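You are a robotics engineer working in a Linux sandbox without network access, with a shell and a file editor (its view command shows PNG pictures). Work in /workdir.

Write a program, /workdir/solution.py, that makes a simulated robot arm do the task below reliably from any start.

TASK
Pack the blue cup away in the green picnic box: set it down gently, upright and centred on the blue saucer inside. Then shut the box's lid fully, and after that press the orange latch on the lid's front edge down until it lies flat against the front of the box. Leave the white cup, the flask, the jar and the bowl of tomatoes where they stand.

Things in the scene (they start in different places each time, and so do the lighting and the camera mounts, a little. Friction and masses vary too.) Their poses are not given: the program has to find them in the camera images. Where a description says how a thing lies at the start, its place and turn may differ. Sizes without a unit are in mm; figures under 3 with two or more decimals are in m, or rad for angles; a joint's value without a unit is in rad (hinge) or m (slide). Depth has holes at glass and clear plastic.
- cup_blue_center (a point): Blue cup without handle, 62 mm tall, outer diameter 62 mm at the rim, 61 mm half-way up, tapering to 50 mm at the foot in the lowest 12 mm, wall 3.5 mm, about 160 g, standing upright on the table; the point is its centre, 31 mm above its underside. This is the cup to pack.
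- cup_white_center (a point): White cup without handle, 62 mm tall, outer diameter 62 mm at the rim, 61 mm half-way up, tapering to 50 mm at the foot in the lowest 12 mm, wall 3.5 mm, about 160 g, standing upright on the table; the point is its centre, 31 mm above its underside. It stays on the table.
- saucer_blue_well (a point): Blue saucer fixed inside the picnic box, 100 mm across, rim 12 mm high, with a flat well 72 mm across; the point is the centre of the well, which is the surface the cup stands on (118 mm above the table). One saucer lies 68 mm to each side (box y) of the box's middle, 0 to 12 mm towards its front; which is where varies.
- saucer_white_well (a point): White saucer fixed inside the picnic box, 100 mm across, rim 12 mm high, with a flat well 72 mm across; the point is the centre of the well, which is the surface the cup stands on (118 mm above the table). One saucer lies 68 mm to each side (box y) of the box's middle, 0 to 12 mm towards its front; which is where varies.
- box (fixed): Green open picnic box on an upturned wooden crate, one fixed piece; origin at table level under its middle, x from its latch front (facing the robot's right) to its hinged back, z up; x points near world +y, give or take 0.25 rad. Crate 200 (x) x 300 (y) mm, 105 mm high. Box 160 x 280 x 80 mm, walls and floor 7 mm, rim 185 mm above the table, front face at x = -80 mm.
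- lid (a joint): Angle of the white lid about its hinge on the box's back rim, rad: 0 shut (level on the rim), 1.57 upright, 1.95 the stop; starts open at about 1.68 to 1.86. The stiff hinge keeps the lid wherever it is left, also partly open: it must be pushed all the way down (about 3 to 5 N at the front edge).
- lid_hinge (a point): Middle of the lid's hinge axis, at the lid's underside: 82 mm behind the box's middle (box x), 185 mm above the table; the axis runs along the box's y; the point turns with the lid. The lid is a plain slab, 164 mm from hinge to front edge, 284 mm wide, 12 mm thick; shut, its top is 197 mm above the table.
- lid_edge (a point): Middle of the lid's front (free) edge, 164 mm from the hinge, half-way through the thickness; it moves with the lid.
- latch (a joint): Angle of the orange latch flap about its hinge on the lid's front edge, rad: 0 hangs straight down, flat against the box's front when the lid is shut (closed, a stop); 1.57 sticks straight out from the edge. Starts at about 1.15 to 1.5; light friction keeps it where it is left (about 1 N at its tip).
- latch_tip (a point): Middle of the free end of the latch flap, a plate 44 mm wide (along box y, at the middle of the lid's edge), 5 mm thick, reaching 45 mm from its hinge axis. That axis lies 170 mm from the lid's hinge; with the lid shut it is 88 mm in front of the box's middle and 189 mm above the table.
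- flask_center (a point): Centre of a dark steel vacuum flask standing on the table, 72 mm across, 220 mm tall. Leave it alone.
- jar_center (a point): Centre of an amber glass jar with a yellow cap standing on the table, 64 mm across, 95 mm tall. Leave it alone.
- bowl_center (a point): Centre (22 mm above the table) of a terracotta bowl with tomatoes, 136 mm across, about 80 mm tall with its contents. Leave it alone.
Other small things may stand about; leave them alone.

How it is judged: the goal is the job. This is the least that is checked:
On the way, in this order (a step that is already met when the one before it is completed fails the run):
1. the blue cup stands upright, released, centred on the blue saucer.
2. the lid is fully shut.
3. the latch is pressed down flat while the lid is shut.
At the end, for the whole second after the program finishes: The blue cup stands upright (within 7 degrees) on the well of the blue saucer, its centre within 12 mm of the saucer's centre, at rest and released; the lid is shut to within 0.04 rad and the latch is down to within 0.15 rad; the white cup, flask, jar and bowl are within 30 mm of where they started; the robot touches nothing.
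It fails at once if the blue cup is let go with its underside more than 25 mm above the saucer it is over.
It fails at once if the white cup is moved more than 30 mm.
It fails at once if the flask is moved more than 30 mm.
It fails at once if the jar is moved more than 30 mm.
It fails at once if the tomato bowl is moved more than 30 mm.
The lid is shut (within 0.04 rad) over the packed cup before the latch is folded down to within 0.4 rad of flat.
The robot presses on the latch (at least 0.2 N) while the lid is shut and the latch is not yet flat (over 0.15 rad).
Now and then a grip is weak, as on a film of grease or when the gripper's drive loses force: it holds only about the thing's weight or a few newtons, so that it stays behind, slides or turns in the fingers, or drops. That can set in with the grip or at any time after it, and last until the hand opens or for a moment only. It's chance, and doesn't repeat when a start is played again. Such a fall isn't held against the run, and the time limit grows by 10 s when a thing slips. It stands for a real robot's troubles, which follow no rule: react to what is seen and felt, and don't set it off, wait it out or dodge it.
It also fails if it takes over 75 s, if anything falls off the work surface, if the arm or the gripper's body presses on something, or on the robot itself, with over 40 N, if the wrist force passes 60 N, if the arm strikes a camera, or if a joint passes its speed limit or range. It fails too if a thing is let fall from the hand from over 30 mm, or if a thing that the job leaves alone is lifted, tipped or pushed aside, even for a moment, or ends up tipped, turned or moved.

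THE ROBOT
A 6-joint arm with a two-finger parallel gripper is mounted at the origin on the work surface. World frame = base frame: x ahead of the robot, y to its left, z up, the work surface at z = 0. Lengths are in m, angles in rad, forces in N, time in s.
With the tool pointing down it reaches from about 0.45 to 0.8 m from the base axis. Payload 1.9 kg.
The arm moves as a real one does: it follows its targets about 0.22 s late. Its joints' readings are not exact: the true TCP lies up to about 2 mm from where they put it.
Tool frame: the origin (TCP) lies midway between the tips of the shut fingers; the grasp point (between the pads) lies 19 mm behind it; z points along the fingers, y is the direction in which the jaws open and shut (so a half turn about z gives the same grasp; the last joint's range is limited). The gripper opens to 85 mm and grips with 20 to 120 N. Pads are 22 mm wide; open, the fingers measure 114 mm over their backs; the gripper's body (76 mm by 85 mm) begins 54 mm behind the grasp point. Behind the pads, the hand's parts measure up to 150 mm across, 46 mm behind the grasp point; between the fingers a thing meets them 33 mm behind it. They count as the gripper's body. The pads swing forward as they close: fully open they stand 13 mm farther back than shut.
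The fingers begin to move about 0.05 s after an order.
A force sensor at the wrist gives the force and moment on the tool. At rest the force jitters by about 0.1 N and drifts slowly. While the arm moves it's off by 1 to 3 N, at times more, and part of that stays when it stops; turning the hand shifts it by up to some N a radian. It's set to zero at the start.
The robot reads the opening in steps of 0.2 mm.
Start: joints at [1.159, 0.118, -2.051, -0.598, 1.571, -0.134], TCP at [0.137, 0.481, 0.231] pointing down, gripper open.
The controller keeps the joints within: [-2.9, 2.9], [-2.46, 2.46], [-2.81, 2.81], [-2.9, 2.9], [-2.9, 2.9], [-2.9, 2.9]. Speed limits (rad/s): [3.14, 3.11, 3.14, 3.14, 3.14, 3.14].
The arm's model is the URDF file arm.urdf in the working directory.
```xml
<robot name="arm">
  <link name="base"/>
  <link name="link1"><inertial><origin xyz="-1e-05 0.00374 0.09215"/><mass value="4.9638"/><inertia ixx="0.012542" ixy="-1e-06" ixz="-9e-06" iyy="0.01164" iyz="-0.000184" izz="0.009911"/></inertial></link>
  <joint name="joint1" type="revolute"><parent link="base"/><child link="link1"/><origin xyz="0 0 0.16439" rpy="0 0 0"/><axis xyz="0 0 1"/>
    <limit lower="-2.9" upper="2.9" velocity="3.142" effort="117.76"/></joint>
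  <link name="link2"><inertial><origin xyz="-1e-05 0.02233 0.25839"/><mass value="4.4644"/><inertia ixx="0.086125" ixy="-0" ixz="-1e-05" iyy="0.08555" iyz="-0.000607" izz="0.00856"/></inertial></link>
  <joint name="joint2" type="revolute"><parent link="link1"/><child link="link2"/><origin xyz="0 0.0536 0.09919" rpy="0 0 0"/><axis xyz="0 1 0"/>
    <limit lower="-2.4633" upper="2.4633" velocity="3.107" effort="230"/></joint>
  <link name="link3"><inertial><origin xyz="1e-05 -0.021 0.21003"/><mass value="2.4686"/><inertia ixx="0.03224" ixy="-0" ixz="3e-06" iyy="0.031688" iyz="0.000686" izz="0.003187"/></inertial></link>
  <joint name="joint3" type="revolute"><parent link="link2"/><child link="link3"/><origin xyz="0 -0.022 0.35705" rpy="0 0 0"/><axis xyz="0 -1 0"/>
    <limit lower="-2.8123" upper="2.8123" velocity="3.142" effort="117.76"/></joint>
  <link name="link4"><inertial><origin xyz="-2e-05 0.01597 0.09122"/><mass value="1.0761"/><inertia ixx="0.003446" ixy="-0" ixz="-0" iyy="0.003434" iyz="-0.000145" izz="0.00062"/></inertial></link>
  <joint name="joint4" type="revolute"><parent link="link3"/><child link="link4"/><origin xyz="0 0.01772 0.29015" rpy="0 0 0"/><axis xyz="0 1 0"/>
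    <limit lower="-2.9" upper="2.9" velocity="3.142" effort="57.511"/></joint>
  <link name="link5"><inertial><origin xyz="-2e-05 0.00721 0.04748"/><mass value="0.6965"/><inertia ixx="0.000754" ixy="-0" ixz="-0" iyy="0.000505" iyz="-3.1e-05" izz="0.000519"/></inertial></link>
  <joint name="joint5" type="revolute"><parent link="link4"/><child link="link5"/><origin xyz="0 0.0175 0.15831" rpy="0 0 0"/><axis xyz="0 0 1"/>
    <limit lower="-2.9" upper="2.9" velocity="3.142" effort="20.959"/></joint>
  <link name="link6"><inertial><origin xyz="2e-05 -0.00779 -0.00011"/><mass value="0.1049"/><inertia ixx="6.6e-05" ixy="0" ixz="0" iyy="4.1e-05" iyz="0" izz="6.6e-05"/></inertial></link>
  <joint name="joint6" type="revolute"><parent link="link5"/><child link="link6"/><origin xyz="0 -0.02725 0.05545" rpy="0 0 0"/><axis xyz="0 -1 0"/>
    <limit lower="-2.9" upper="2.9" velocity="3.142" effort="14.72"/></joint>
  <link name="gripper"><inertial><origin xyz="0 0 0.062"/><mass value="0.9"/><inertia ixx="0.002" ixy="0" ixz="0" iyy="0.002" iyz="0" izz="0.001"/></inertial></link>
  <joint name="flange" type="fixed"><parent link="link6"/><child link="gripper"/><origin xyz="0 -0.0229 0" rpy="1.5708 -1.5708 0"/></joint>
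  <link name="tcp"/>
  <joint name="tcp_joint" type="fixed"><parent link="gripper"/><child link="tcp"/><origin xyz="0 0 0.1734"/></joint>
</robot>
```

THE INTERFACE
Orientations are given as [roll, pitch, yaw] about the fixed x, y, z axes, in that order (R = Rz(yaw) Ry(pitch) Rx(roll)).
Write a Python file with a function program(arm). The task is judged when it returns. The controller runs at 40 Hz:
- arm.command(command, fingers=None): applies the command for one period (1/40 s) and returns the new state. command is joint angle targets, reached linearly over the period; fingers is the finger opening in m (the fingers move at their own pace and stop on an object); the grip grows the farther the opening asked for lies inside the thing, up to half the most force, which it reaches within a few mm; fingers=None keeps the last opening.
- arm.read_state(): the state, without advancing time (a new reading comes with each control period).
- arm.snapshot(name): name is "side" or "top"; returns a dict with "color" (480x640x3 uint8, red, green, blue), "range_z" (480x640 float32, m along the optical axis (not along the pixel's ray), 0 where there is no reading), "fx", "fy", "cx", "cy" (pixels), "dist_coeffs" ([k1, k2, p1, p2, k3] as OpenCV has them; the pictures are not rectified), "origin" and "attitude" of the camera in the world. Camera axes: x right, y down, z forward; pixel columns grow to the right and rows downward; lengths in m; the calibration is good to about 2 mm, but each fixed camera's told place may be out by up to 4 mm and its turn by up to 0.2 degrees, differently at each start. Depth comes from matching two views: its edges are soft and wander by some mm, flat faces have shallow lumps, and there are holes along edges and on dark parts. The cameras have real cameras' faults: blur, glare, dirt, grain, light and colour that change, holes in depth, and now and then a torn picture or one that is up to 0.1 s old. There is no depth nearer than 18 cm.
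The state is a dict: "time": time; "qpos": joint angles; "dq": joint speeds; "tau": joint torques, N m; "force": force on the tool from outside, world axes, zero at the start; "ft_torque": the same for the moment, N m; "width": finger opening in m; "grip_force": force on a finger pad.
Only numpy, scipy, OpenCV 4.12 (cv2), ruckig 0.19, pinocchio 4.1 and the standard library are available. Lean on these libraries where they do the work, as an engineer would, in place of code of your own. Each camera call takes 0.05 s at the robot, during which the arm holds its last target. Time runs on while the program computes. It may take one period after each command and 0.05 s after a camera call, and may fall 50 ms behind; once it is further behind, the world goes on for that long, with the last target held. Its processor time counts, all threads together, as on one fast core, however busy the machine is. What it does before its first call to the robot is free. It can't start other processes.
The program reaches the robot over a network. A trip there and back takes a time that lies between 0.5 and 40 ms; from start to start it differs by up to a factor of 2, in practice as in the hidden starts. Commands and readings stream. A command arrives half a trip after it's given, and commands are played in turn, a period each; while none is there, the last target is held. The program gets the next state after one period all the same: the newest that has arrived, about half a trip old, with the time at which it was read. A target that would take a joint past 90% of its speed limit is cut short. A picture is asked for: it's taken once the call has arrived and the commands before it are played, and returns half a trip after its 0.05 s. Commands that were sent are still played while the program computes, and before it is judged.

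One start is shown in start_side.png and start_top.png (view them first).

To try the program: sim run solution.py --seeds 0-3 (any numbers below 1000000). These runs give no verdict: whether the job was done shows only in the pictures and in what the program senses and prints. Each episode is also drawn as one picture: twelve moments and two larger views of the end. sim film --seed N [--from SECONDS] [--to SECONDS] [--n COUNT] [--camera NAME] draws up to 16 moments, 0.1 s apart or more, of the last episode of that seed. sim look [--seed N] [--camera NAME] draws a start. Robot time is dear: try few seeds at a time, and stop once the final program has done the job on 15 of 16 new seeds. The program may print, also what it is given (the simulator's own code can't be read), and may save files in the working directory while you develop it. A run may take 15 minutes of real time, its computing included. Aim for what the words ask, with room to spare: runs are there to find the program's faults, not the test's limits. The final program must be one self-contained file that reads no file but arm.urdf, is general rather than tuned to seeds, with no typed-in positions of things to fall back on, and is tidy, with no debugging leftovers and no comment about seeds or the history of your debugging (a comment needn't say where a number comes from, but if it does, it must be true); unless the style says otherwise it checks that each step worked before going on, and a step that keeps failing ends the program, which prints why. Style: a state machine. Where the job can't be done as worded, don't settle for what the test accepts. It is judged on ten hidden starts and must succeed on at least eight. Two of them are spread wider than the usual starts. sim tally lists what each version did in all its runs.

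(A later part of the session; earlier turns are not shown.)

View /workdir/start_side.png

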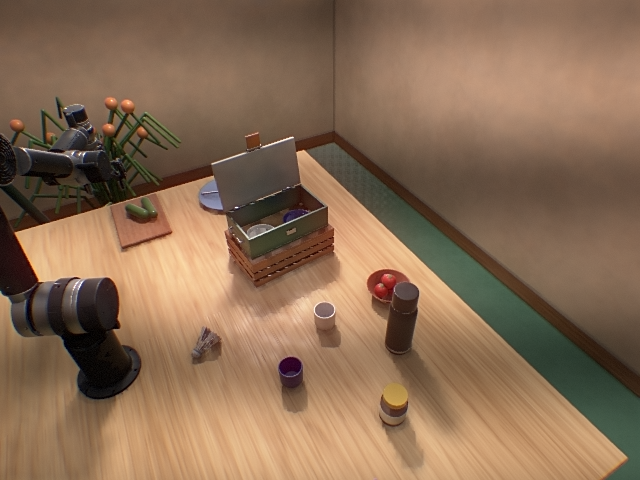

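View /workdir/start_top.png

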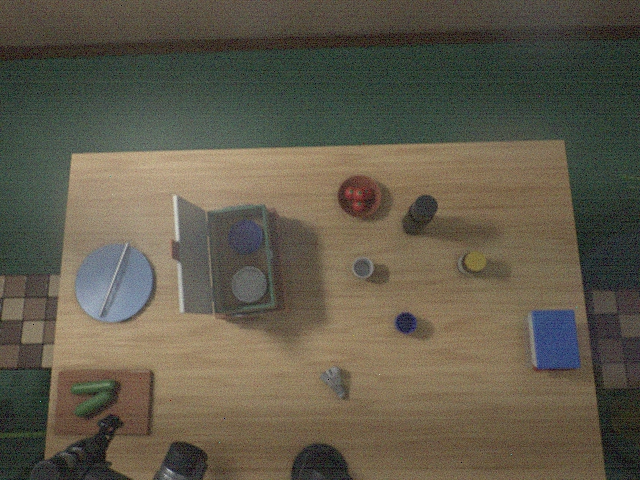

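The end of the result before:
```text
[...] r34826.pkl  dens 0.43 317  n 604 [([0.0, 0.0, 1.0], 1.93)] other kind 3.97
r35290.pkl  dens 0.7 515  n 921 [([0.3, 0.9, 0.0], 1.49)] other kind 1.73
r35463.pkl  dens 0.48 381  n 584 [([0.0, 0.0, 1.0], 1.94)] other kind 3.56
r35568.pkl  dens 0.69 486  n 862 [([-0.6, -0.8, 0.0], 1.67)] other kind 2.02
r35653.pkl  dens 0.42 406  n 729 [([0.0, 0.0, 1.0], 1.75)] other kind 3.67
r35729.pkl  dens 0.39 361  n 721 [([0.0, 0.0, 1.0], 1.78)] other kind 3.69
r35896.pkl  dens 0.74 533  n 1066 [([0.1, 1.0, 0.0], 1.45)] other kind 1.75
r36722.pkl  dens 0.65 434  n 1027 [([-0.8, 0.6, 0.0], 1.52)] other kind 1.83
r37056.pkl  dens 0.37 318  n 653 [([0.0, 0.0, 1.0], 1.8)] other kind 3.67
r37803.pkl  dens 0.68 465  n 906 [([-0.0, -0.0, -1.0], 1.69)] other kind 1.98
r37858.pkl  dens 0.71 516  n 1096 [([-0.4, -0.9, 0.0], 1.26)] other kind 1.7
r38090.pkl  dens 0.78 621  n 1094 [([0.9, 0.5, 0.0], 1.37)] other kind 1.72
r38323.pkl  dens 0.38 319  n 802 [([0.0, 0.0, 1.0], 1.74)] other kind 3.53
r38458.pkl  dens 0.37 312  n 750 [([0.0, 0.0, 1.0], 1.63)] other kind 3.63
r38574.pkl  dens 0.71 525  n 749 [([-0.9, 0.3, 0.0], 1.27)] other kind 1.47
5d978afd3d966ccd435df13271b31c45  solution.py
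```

```bash
cd /workdir; sim run solution.py --seeds 2000-2007 | grep -v drawn | cut -c1-130 | sed 's/peaks (.*): //;/printed:/d'
```

```text
seed 2000: ran (31.25 s, 0.77 s of it while the program computed)
  {'wrist_N': 16.26, 'joint_speed': 0.5}
      0.0 s  cup at [ 0.515 -0.241], saucer at [0.709 0.106]
     12.9 s  cup let go +0.5 mm from the expected height
     15.2 s  cup is upright, 4.4 mm from the saucer's centre
     22.8 s  lid stopped +0.4 mm from the expected height and is seen at 0.00 rad
     28.1 s  latch stopped -1.0 mm from the expected place
     29.8 s  lid is seen at 0.00 rad, the latch 11 mm proud of the front
     29.8 s  done: the cup is packed, the lid shut and the latch down
seed 2001: ran (32.13 s, 0.77 s of it while the program computed)
  {'wrist_N': 18.91, 'joint_speed': 0.6}
      0.0 s  cup at [ 0.51  -0.337], saucer at [0.608 0.181]
     13.2 s  cup let go +0.1 mm from the expected height
     16.3 s  cup is upright, 3.7 mm from the saucer's centre
     23.8 s  lid stopped +0.2 mm from the expected height and is seen at 0.01 rad
     28.9 s  latch stopped +0.1 mm from the expected place
     30.7 s  lid is seen at 0.01 rad, the latch 13 mm proud of the front
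     30.7 s  done: the cup is packed, the lid shut and the latch down
seed 2002: ran (31.12 s, 0.72 s of it while the program computed)
  {'wrist_N': 16.96, 'joint_speed': 0.53}
      0.0 s  cup at [ 0.366 -0.38 ], saucer at [0.522 0.141]
     13.6 s  cup let go +0.3 mm from the expected height
     16.0 s  cup is upright, 3.4 mm from the saucer's centre
     23.5 s  lid stopped +0.3 mm from the expected height and is seen at 0.01 rad
     27.9 s  latch stopped +3.7 mm from the expected place
     29.7 s  lid is seen at 0.01 rad, the latch 9 mm proud of the front
     29.7 s  done: the cup is packed, the lid shut and the latch down
seed 2003: ran (32.0 s, 0.74 s of it while the program computed)
  {'wrist_N': 15.57, 'joint_speed': 0.6}
      0.0 s  cup at [ 0.548 -0.26 ], saucer at [0.508 0.262]
     13.2 s  cup let go -0.0 mm from the expected height
     16.4 s  cup is upright, 1.7 mm from the saucer's centre
     23.8 s  lid stopped +0.3 mm from the expected height and is seen at 0.02 rad
     28.8 s  latch stopped +0.3 mm from the expected place
     30.5 s  lid is seen at 0.02 rad, the latch 13 mm proud of the front
     30.5 s  done: the cup is packed, the lid shut and the latch down
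seed 2004: ran (30.61 s, 0.72 s of it while the program computed)
  {'wrist_N': 17.95, 'joint_speed': 0.54}
      0.0 s  cup at [ 0.575 -0.096], saucer at [0.473 0.219]
     12.3 s  cup let go +0.1 mm from the expected height
     14.7 s  cup is upright, 2.3 mm from the saucer's centre
     22.2 s  lid stopped +0.2 mm from the expected height and is seen at 0.00 rad
     27.4 s  latch stopped -1.0 mm from the expected place
     29.1 s  lid is seen at 0.00 rad, the latch 7 mm proud of the front
     29.1 s  done: the cup is packed, the lid shut and the latch down
seed 2005: ran (32.31 s, 0.77 s of it while the program computed)
  {'wrist_N': 17.57, 'joint_speed': 0.6}
      0.0 s  cup at [ 0.55  -0.301], saucer at [0.561 0.28 ]
     13.5 s  cup let go +0.1 mm from the expected height
     16.7 s  cup is upright, 3.4 mm from the saucer's centre
     24.3 s  lid stopped +0.3 mm from the expected height and is seen at 0.00 rad
     29.1 s  latch stopped +1.2 mm from the expected place
     30.8 s  lid is seen at 0.00 rad, the latch 9 mm proud of the front
     30.8 s  done: the cup is packed, the lid shut and the latch down
seed 2006: ran (32.52 s, 0.7 s of it while the program computed)
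  {'wrist_N': 19.04, 'joint_speed': 0.6}
      0.0 s  cup at [ 0.523 -0.287], saucer at [0.43  0.258]
     13.3 s  cup let go -0.0 mm from the expected height
     16.5 s  cup is upright, 4.8 mm from the saucer's centre
     24.0 s  lid stopped +0.2 mm from the expected height and is seen at -0.02 rad
     29.3 s  latch stopped -2.3 mm from the expected place
     31.1 s  lid is seen at -0.01 rad, the latch 14 mm proud of the front
     31.1 s  done: the cup is packed, the lid shut and the latch down
seed 2007: ran (32.4 s, 0.72 s of it while the program computed)
  {'wrist_N': 18.95, 'joint_speed': 0.6}
      0.0 s  cup at [ 0.328 -0.342], saucer at [0.627 0.101]
     13.2 s  cup let go +0.7 mm from the expected height
     16.4 s  cup is upright, 2.4 mm from the saucer's centre
     24.0 s  lid stopped +0.2 mm from the expected height and is seen at -0.01 rad
     29.2 s  latch stopped -0.9 mm from the expected place
     30.9 s  lid is seen at 0.00 rad, the latch 9 mm proud of the front
     30.9 s  done: the cup is packed, the lid shut and the latch down
8 run
```

```bash
cd /workdir; sim run solution.py --seeds 2008-2015 | grep -v drawn | cut -c1-130 | sed 's/peaks (.*): //;/printed:/d'
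python3 - <<'E'
import cv2,glob,numpy as np
for b in(0,8):
  T=[]
  for s in range(2000+b,2008+b):
    im=cv2.imread(glob.glob(f'pics/film_*_{s}.png')[0])
    a=cv2.resize(im[:225,:300],(600,450),interpolation=cv2.INTER_CUBIC)[110:440,150:480];e=im[675:,600:][110:440,150:480]
    T.append(np.hstack([a,e,im[675:,:600][110:440,170:480]]))
  cv2.imwrite(f'dev/e{b}.png',np.vstack([np.hstack(T[i:i+2]) for i in range(0,8,2)]))
E
```

View /workdir/dev/e0.png

View /workdir/dev/e8.png

```text
seed 2008: ran (32.46 s, 0.77 s of it while the program computed)
  {'wrist_N': 25.42, 'joint_speed': 0.5}
      0.0 s  cup at [ 0.691 -0.192], saucer at [0.369 0.252]
     13.7 s  cup let go -0.5 mm from the expected height
     16.0 s  cup is upright, 3.0 mm from the saucer's centre
     23.7 s  lid stopped +0.0 mm from the expected height and is seen at 0.01 rad
     29.2 s  latch stopped -3.2 mm from the expected place
     31.0 s  lid is seen at 0.01 rad, the latch 10 mm proud of the front
     31.0 s  done: the cup is packed, the lid shut and the latch down
seed 2009: ran (31.14 s, 0.8 s of it while the program computed)
  {'wrist_N': 21.19, 'joint_speed': 0.6}
      0.0 s  cup at [ 0.431 -0.26 ], saucer at [0.453 0.125]
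     12.7 s  cup let go +0.1 mm from the expected height
     15.9 s  cup is upright, 3.4 mm from the saucer's centre
     23.5 s  lid stopped +0.1 mm from the expected height and is seen at 0.00 rad
     27.9 s  latch stopped +3.7 mm from the expected place
     29.7 s  lid is seen at 0.00 rad, the latch 12 mm proud of the front
     29.7 s  done: the cup is packed, the lid shut and the latch down
seed 2010: ran (31.97 s, 0.77 s of it while the program computed)
  {'wrist_N': 25.15, 'joint_speed': 0.6}
      0.0 s  cup at [ 0.622 -0.28 ], saucer at [0.504 0.241]
     13.7 s  cup let go -0.0 mm from the expected height
     16.7 s  cup is upright, 3.0 mm from the saucer's centre
     24.1 s  lid stopped +0.0 mm from the expected height and is seen at 0.01 rad
     28.7 s  latch stopped +2.6 mm from the expected place
     30.5 s  lid is seen at 0.00 rad, the latch 9 mm proud of the front
     30.5 s  done: the cup is packed, the lid shut and the latch down
seed 2011: ran (32.32 s, 0.72 s of it while the program computed)
  {'wrist_N': 21.53, 'joint_speed': 0.6}
      0.0 s  cup at [ 0.398 -0.359], saucer at [0.583 0.031]
     12.9 s  cup let go +0.3 mm from the expected height
     16.0 s  cup is upright, 4.8 mm from the saucer's centre
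     23.6 s  lid stopped +0.1 mm from the expected height and is seen at 0.01 rad
     29.1 s  latch stopped -3.2 mm from the expected place
     30.8 s  lid is seen at 0.00 rad, the latch 10 mm proud of the front
     30.8 s  done: the cup is packed, the lid shut and the latch down
seed 2012: ran (32.37 s, 0.82 s of it while the program computed)
  {'wrist_N': 21.73, 'joint_speed': 0.6}
      0.0 s  cup at [ 0.328 -0.387], saucer at [0.576 0.048]
     13.3 s  cup let go +0.4 mm from the expected height
     16.4 s  cup is upright, 2.2 mm from the saucer's centre
     23.8 s  lid stopped +0.1 mm from the expected height and is seen at 0.01 rad
     29.2 s  latch stopped -2.0 mm from the expected place
     30.9 s  lid is seen at 0.01 rad, the latch 9 mm proud of the front
     30.9 s  done: the cup is packed, the lid shut and the latch down
seed 2013: ran (31.77 s, 0.77 s of it while the program computed)
  {'wrist_N': 16.25, 'joint_speed': 0.6}
      0.0 s  cup at [ 0.594 -0.182], saucer at [0.501 0.03 ]
     12.7 s  cup let go +0.0 mm from the expected height
     15.9 s  cup is upright, 3.1 mm from the saucer's centre
     23.3 s  lid stopped +0.3 mm from the expected height and is seen at 0.01 rad
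     28.6 s  latch stopped -0.8 mm from the expected place
     30.3 s  lid is seen at 0.01 rad, the latch 10 mm proud of the front
     30.3 s  done: the cup is packed, the lid shut and the latch down
seed 2014: ran (33.0 s, 0.8 s of it while the program computed)
  {'wrist_N': 17.39, 'joint_speed': 0.6}
      0.0 s  cup at [ 0.508 -0.351], saucer at [0.462 0.268]
     13.8 s  cup let go +0.0 mm from the expected height
     16.8 s  cup is upright, 5.3 mm from the saucer's centre
     24.4 s  lid stopped +0.3 mm from the expected height and is seen at 0.00 rad
     29.8 s  latch stopped -2.9 mm from the expected place
     31.5 s  lid is seen at 0.01 rad, the latch 12 mm proud of the front
     31.5 s  done: the cup is packed, the lid shut and the latch down
seed 2015: ran (32.52 s, 0.8 s of it while the program computed)
  {'wrist_N': 22.38, 'joint_speed': 0.6}
      0.0 s  cup at [ 0.545 -0.37 ], saucer at [0.518 0.21 ]
     13.4 s  cup let go -0.2 mm from the expected height
     16.6 s  cup is upright, 3.8 mm from the saucer's centre
     24.2 s  lid stopped +0.1 mm from the expected height and is seen at 0.00 rad
     29.3 s  latch stopped -0.8 mm from the expected place
     31.1 s  lid is seen at 0.01 rad, the latch 12 mm proud of the front
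     31.1 s  done: the cup is packed, the lid shut and the latch down
8 run
```

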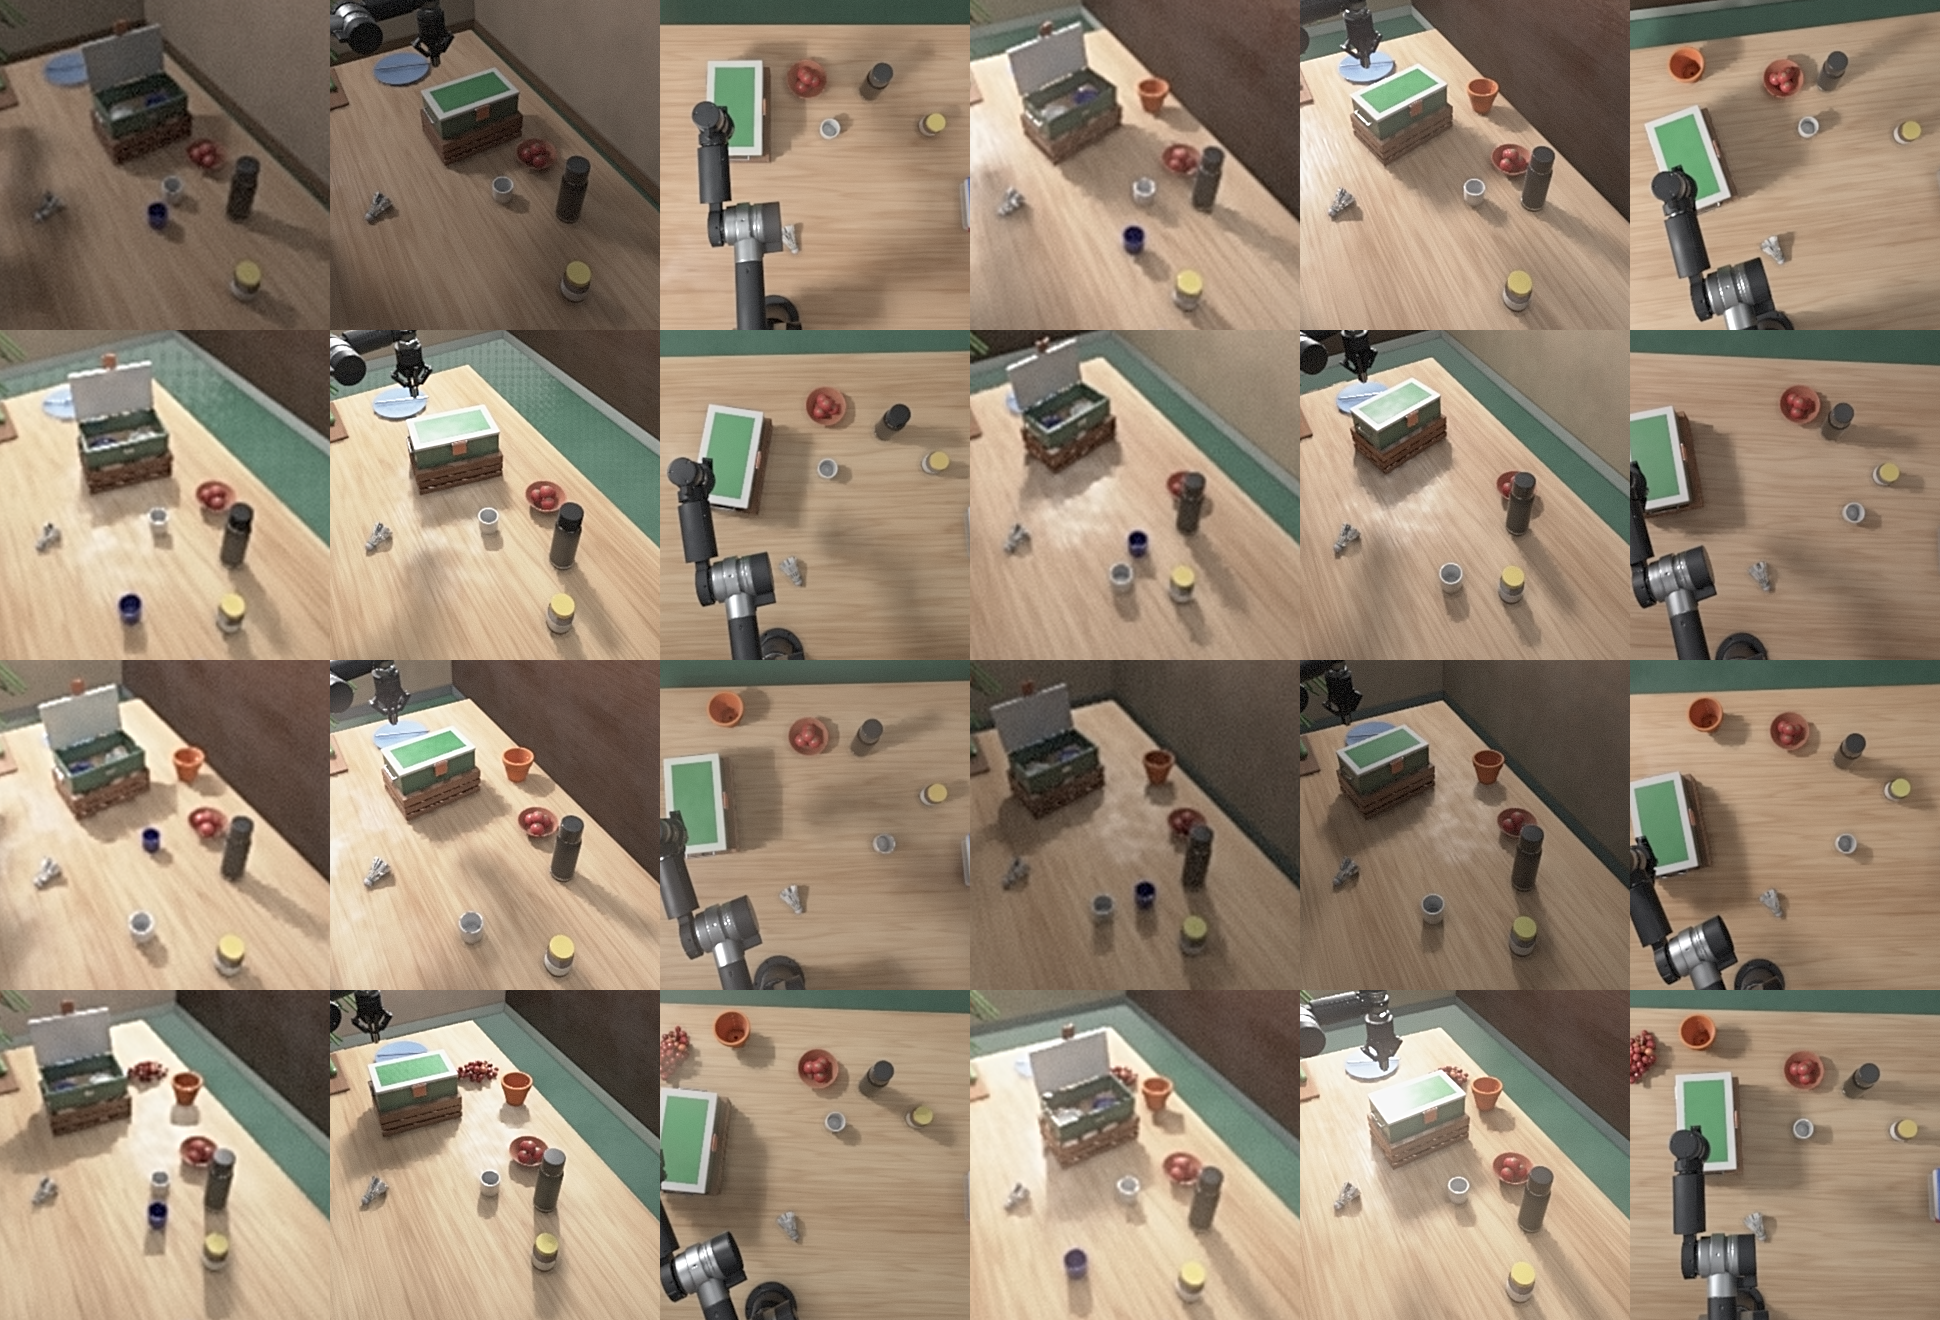

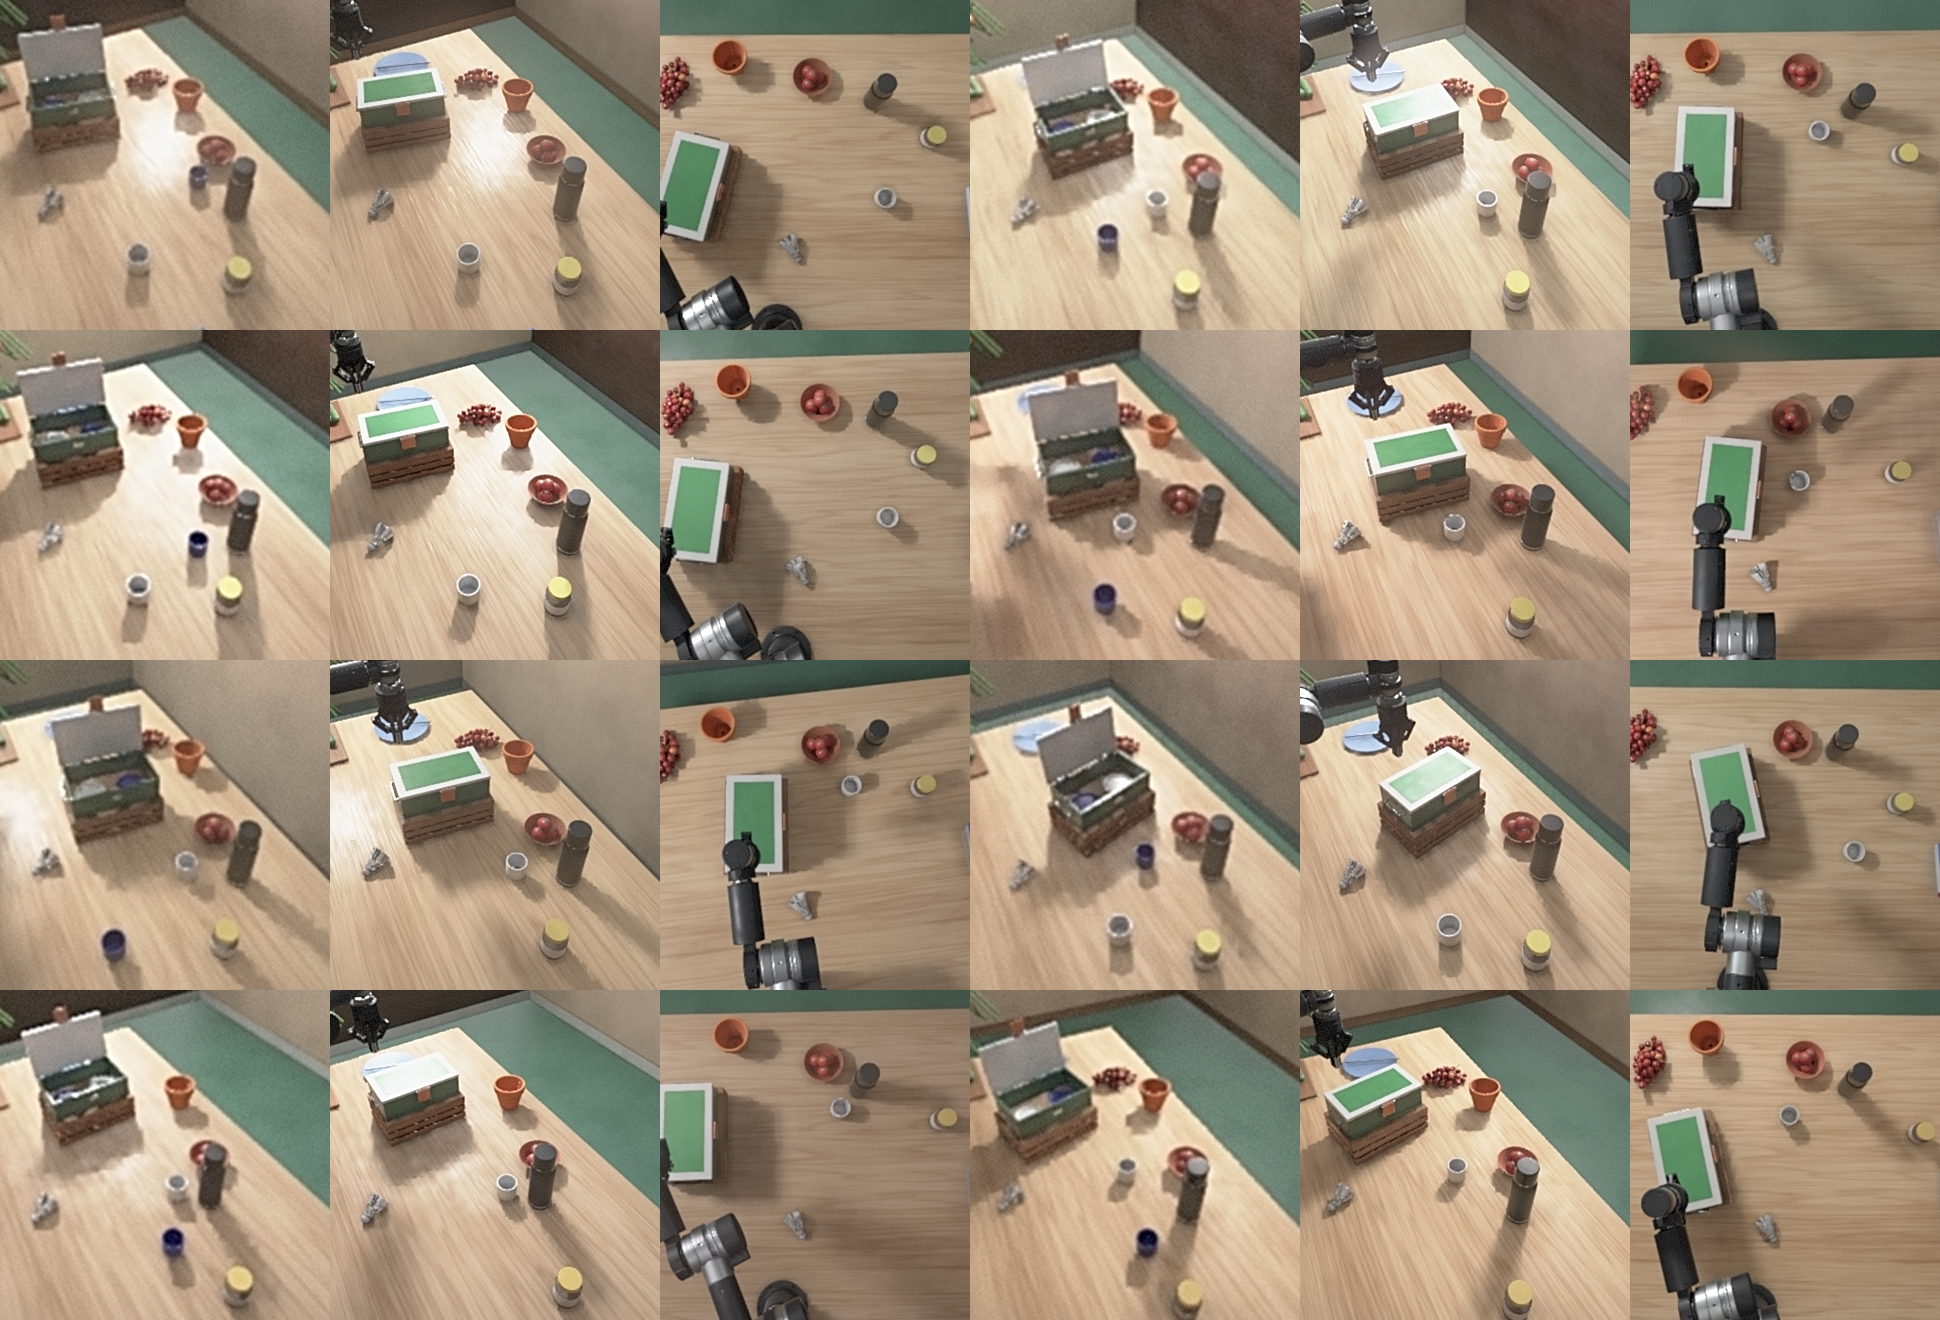

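```bash
cd /workdir; md5sum solution.py; sim tally | tail -30; rm -rf data __pycache__ dev/__pycache__
```

```text
5d978afd3d966ccd435df13271b31c45  solution.py
versions 1-4: 21 runs
version 5, dev/drop_2.0.py: 1 runs, on seeds 10; peak wrist force 21 N, highest fall 60 mm, largest shift of a thing to be left alone 0 mm
version 6, dev/drop_2.5.py: 1 runs, on seeds 11; peak wrist force 35 N, highest fall 26 mm, largest shift of a thing to be left alone 0 mm
version 7, dev/drop_1.0.py: 1 runs, on seeds 8; peak wrist force 17 N, highest fall 135 mm, largest shift of a thing to be left alone 0 mm
version 8, dev/drop_1.6.py: 1 runs, on seeds 9; peak wrist force 17 N, highest fall 172 mm, largest shift of a thing to be left alone 0 mm
version 9, dev/drop_2.5.py: 1 runs, on seeds 11; peak wrist force 56 N, highest fall 17 mm, largest shift of a thing to be left alone 598 mm
version 10, dev/grab.py: 24 runs, on seeds 100-123; peak wrist force 0 N, highest fall 0 mm, largest shift of a thing to be left alone 0 mm
version 11, dev/drop_0.20.py: 1 runs, on seeds 12; peak wrist force 25 N, highest fall 89 mm, largest shift of a thing to be left alone 0 mm
version 12, dev/drop_0.15.py: 2 runs, on seeds 13; peak wrist force 17 N, highest fall 29 mm, largest shift of a thing to be left alone 0 mm
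version 13, dev/drop_0.12.py: 1 runs, on seeds 14; peak wrist force 17 N, highest fall 23 mm, largest shift of a thing to be left alone 0 mm
version 14, dev/drop_0.08.py: 3 runs, on seeds 15-17; peak wrist force 31 N, highest fall 87 mm, largest shift of a thing to be left alone 0 mm
version 15, dev/drop_0.004.py: 1 runs, on seeds 11; peak wrist force 20 N, highest fall 24 mm, largest shift of a thing to be left alone 0 mm
version 16, solution.py as it stands: 16 runs, on seeds 2000-2015; peak wrist force 25 N, highest fall 0 mm, largest shift of a thing to be left alone 0 mm
```

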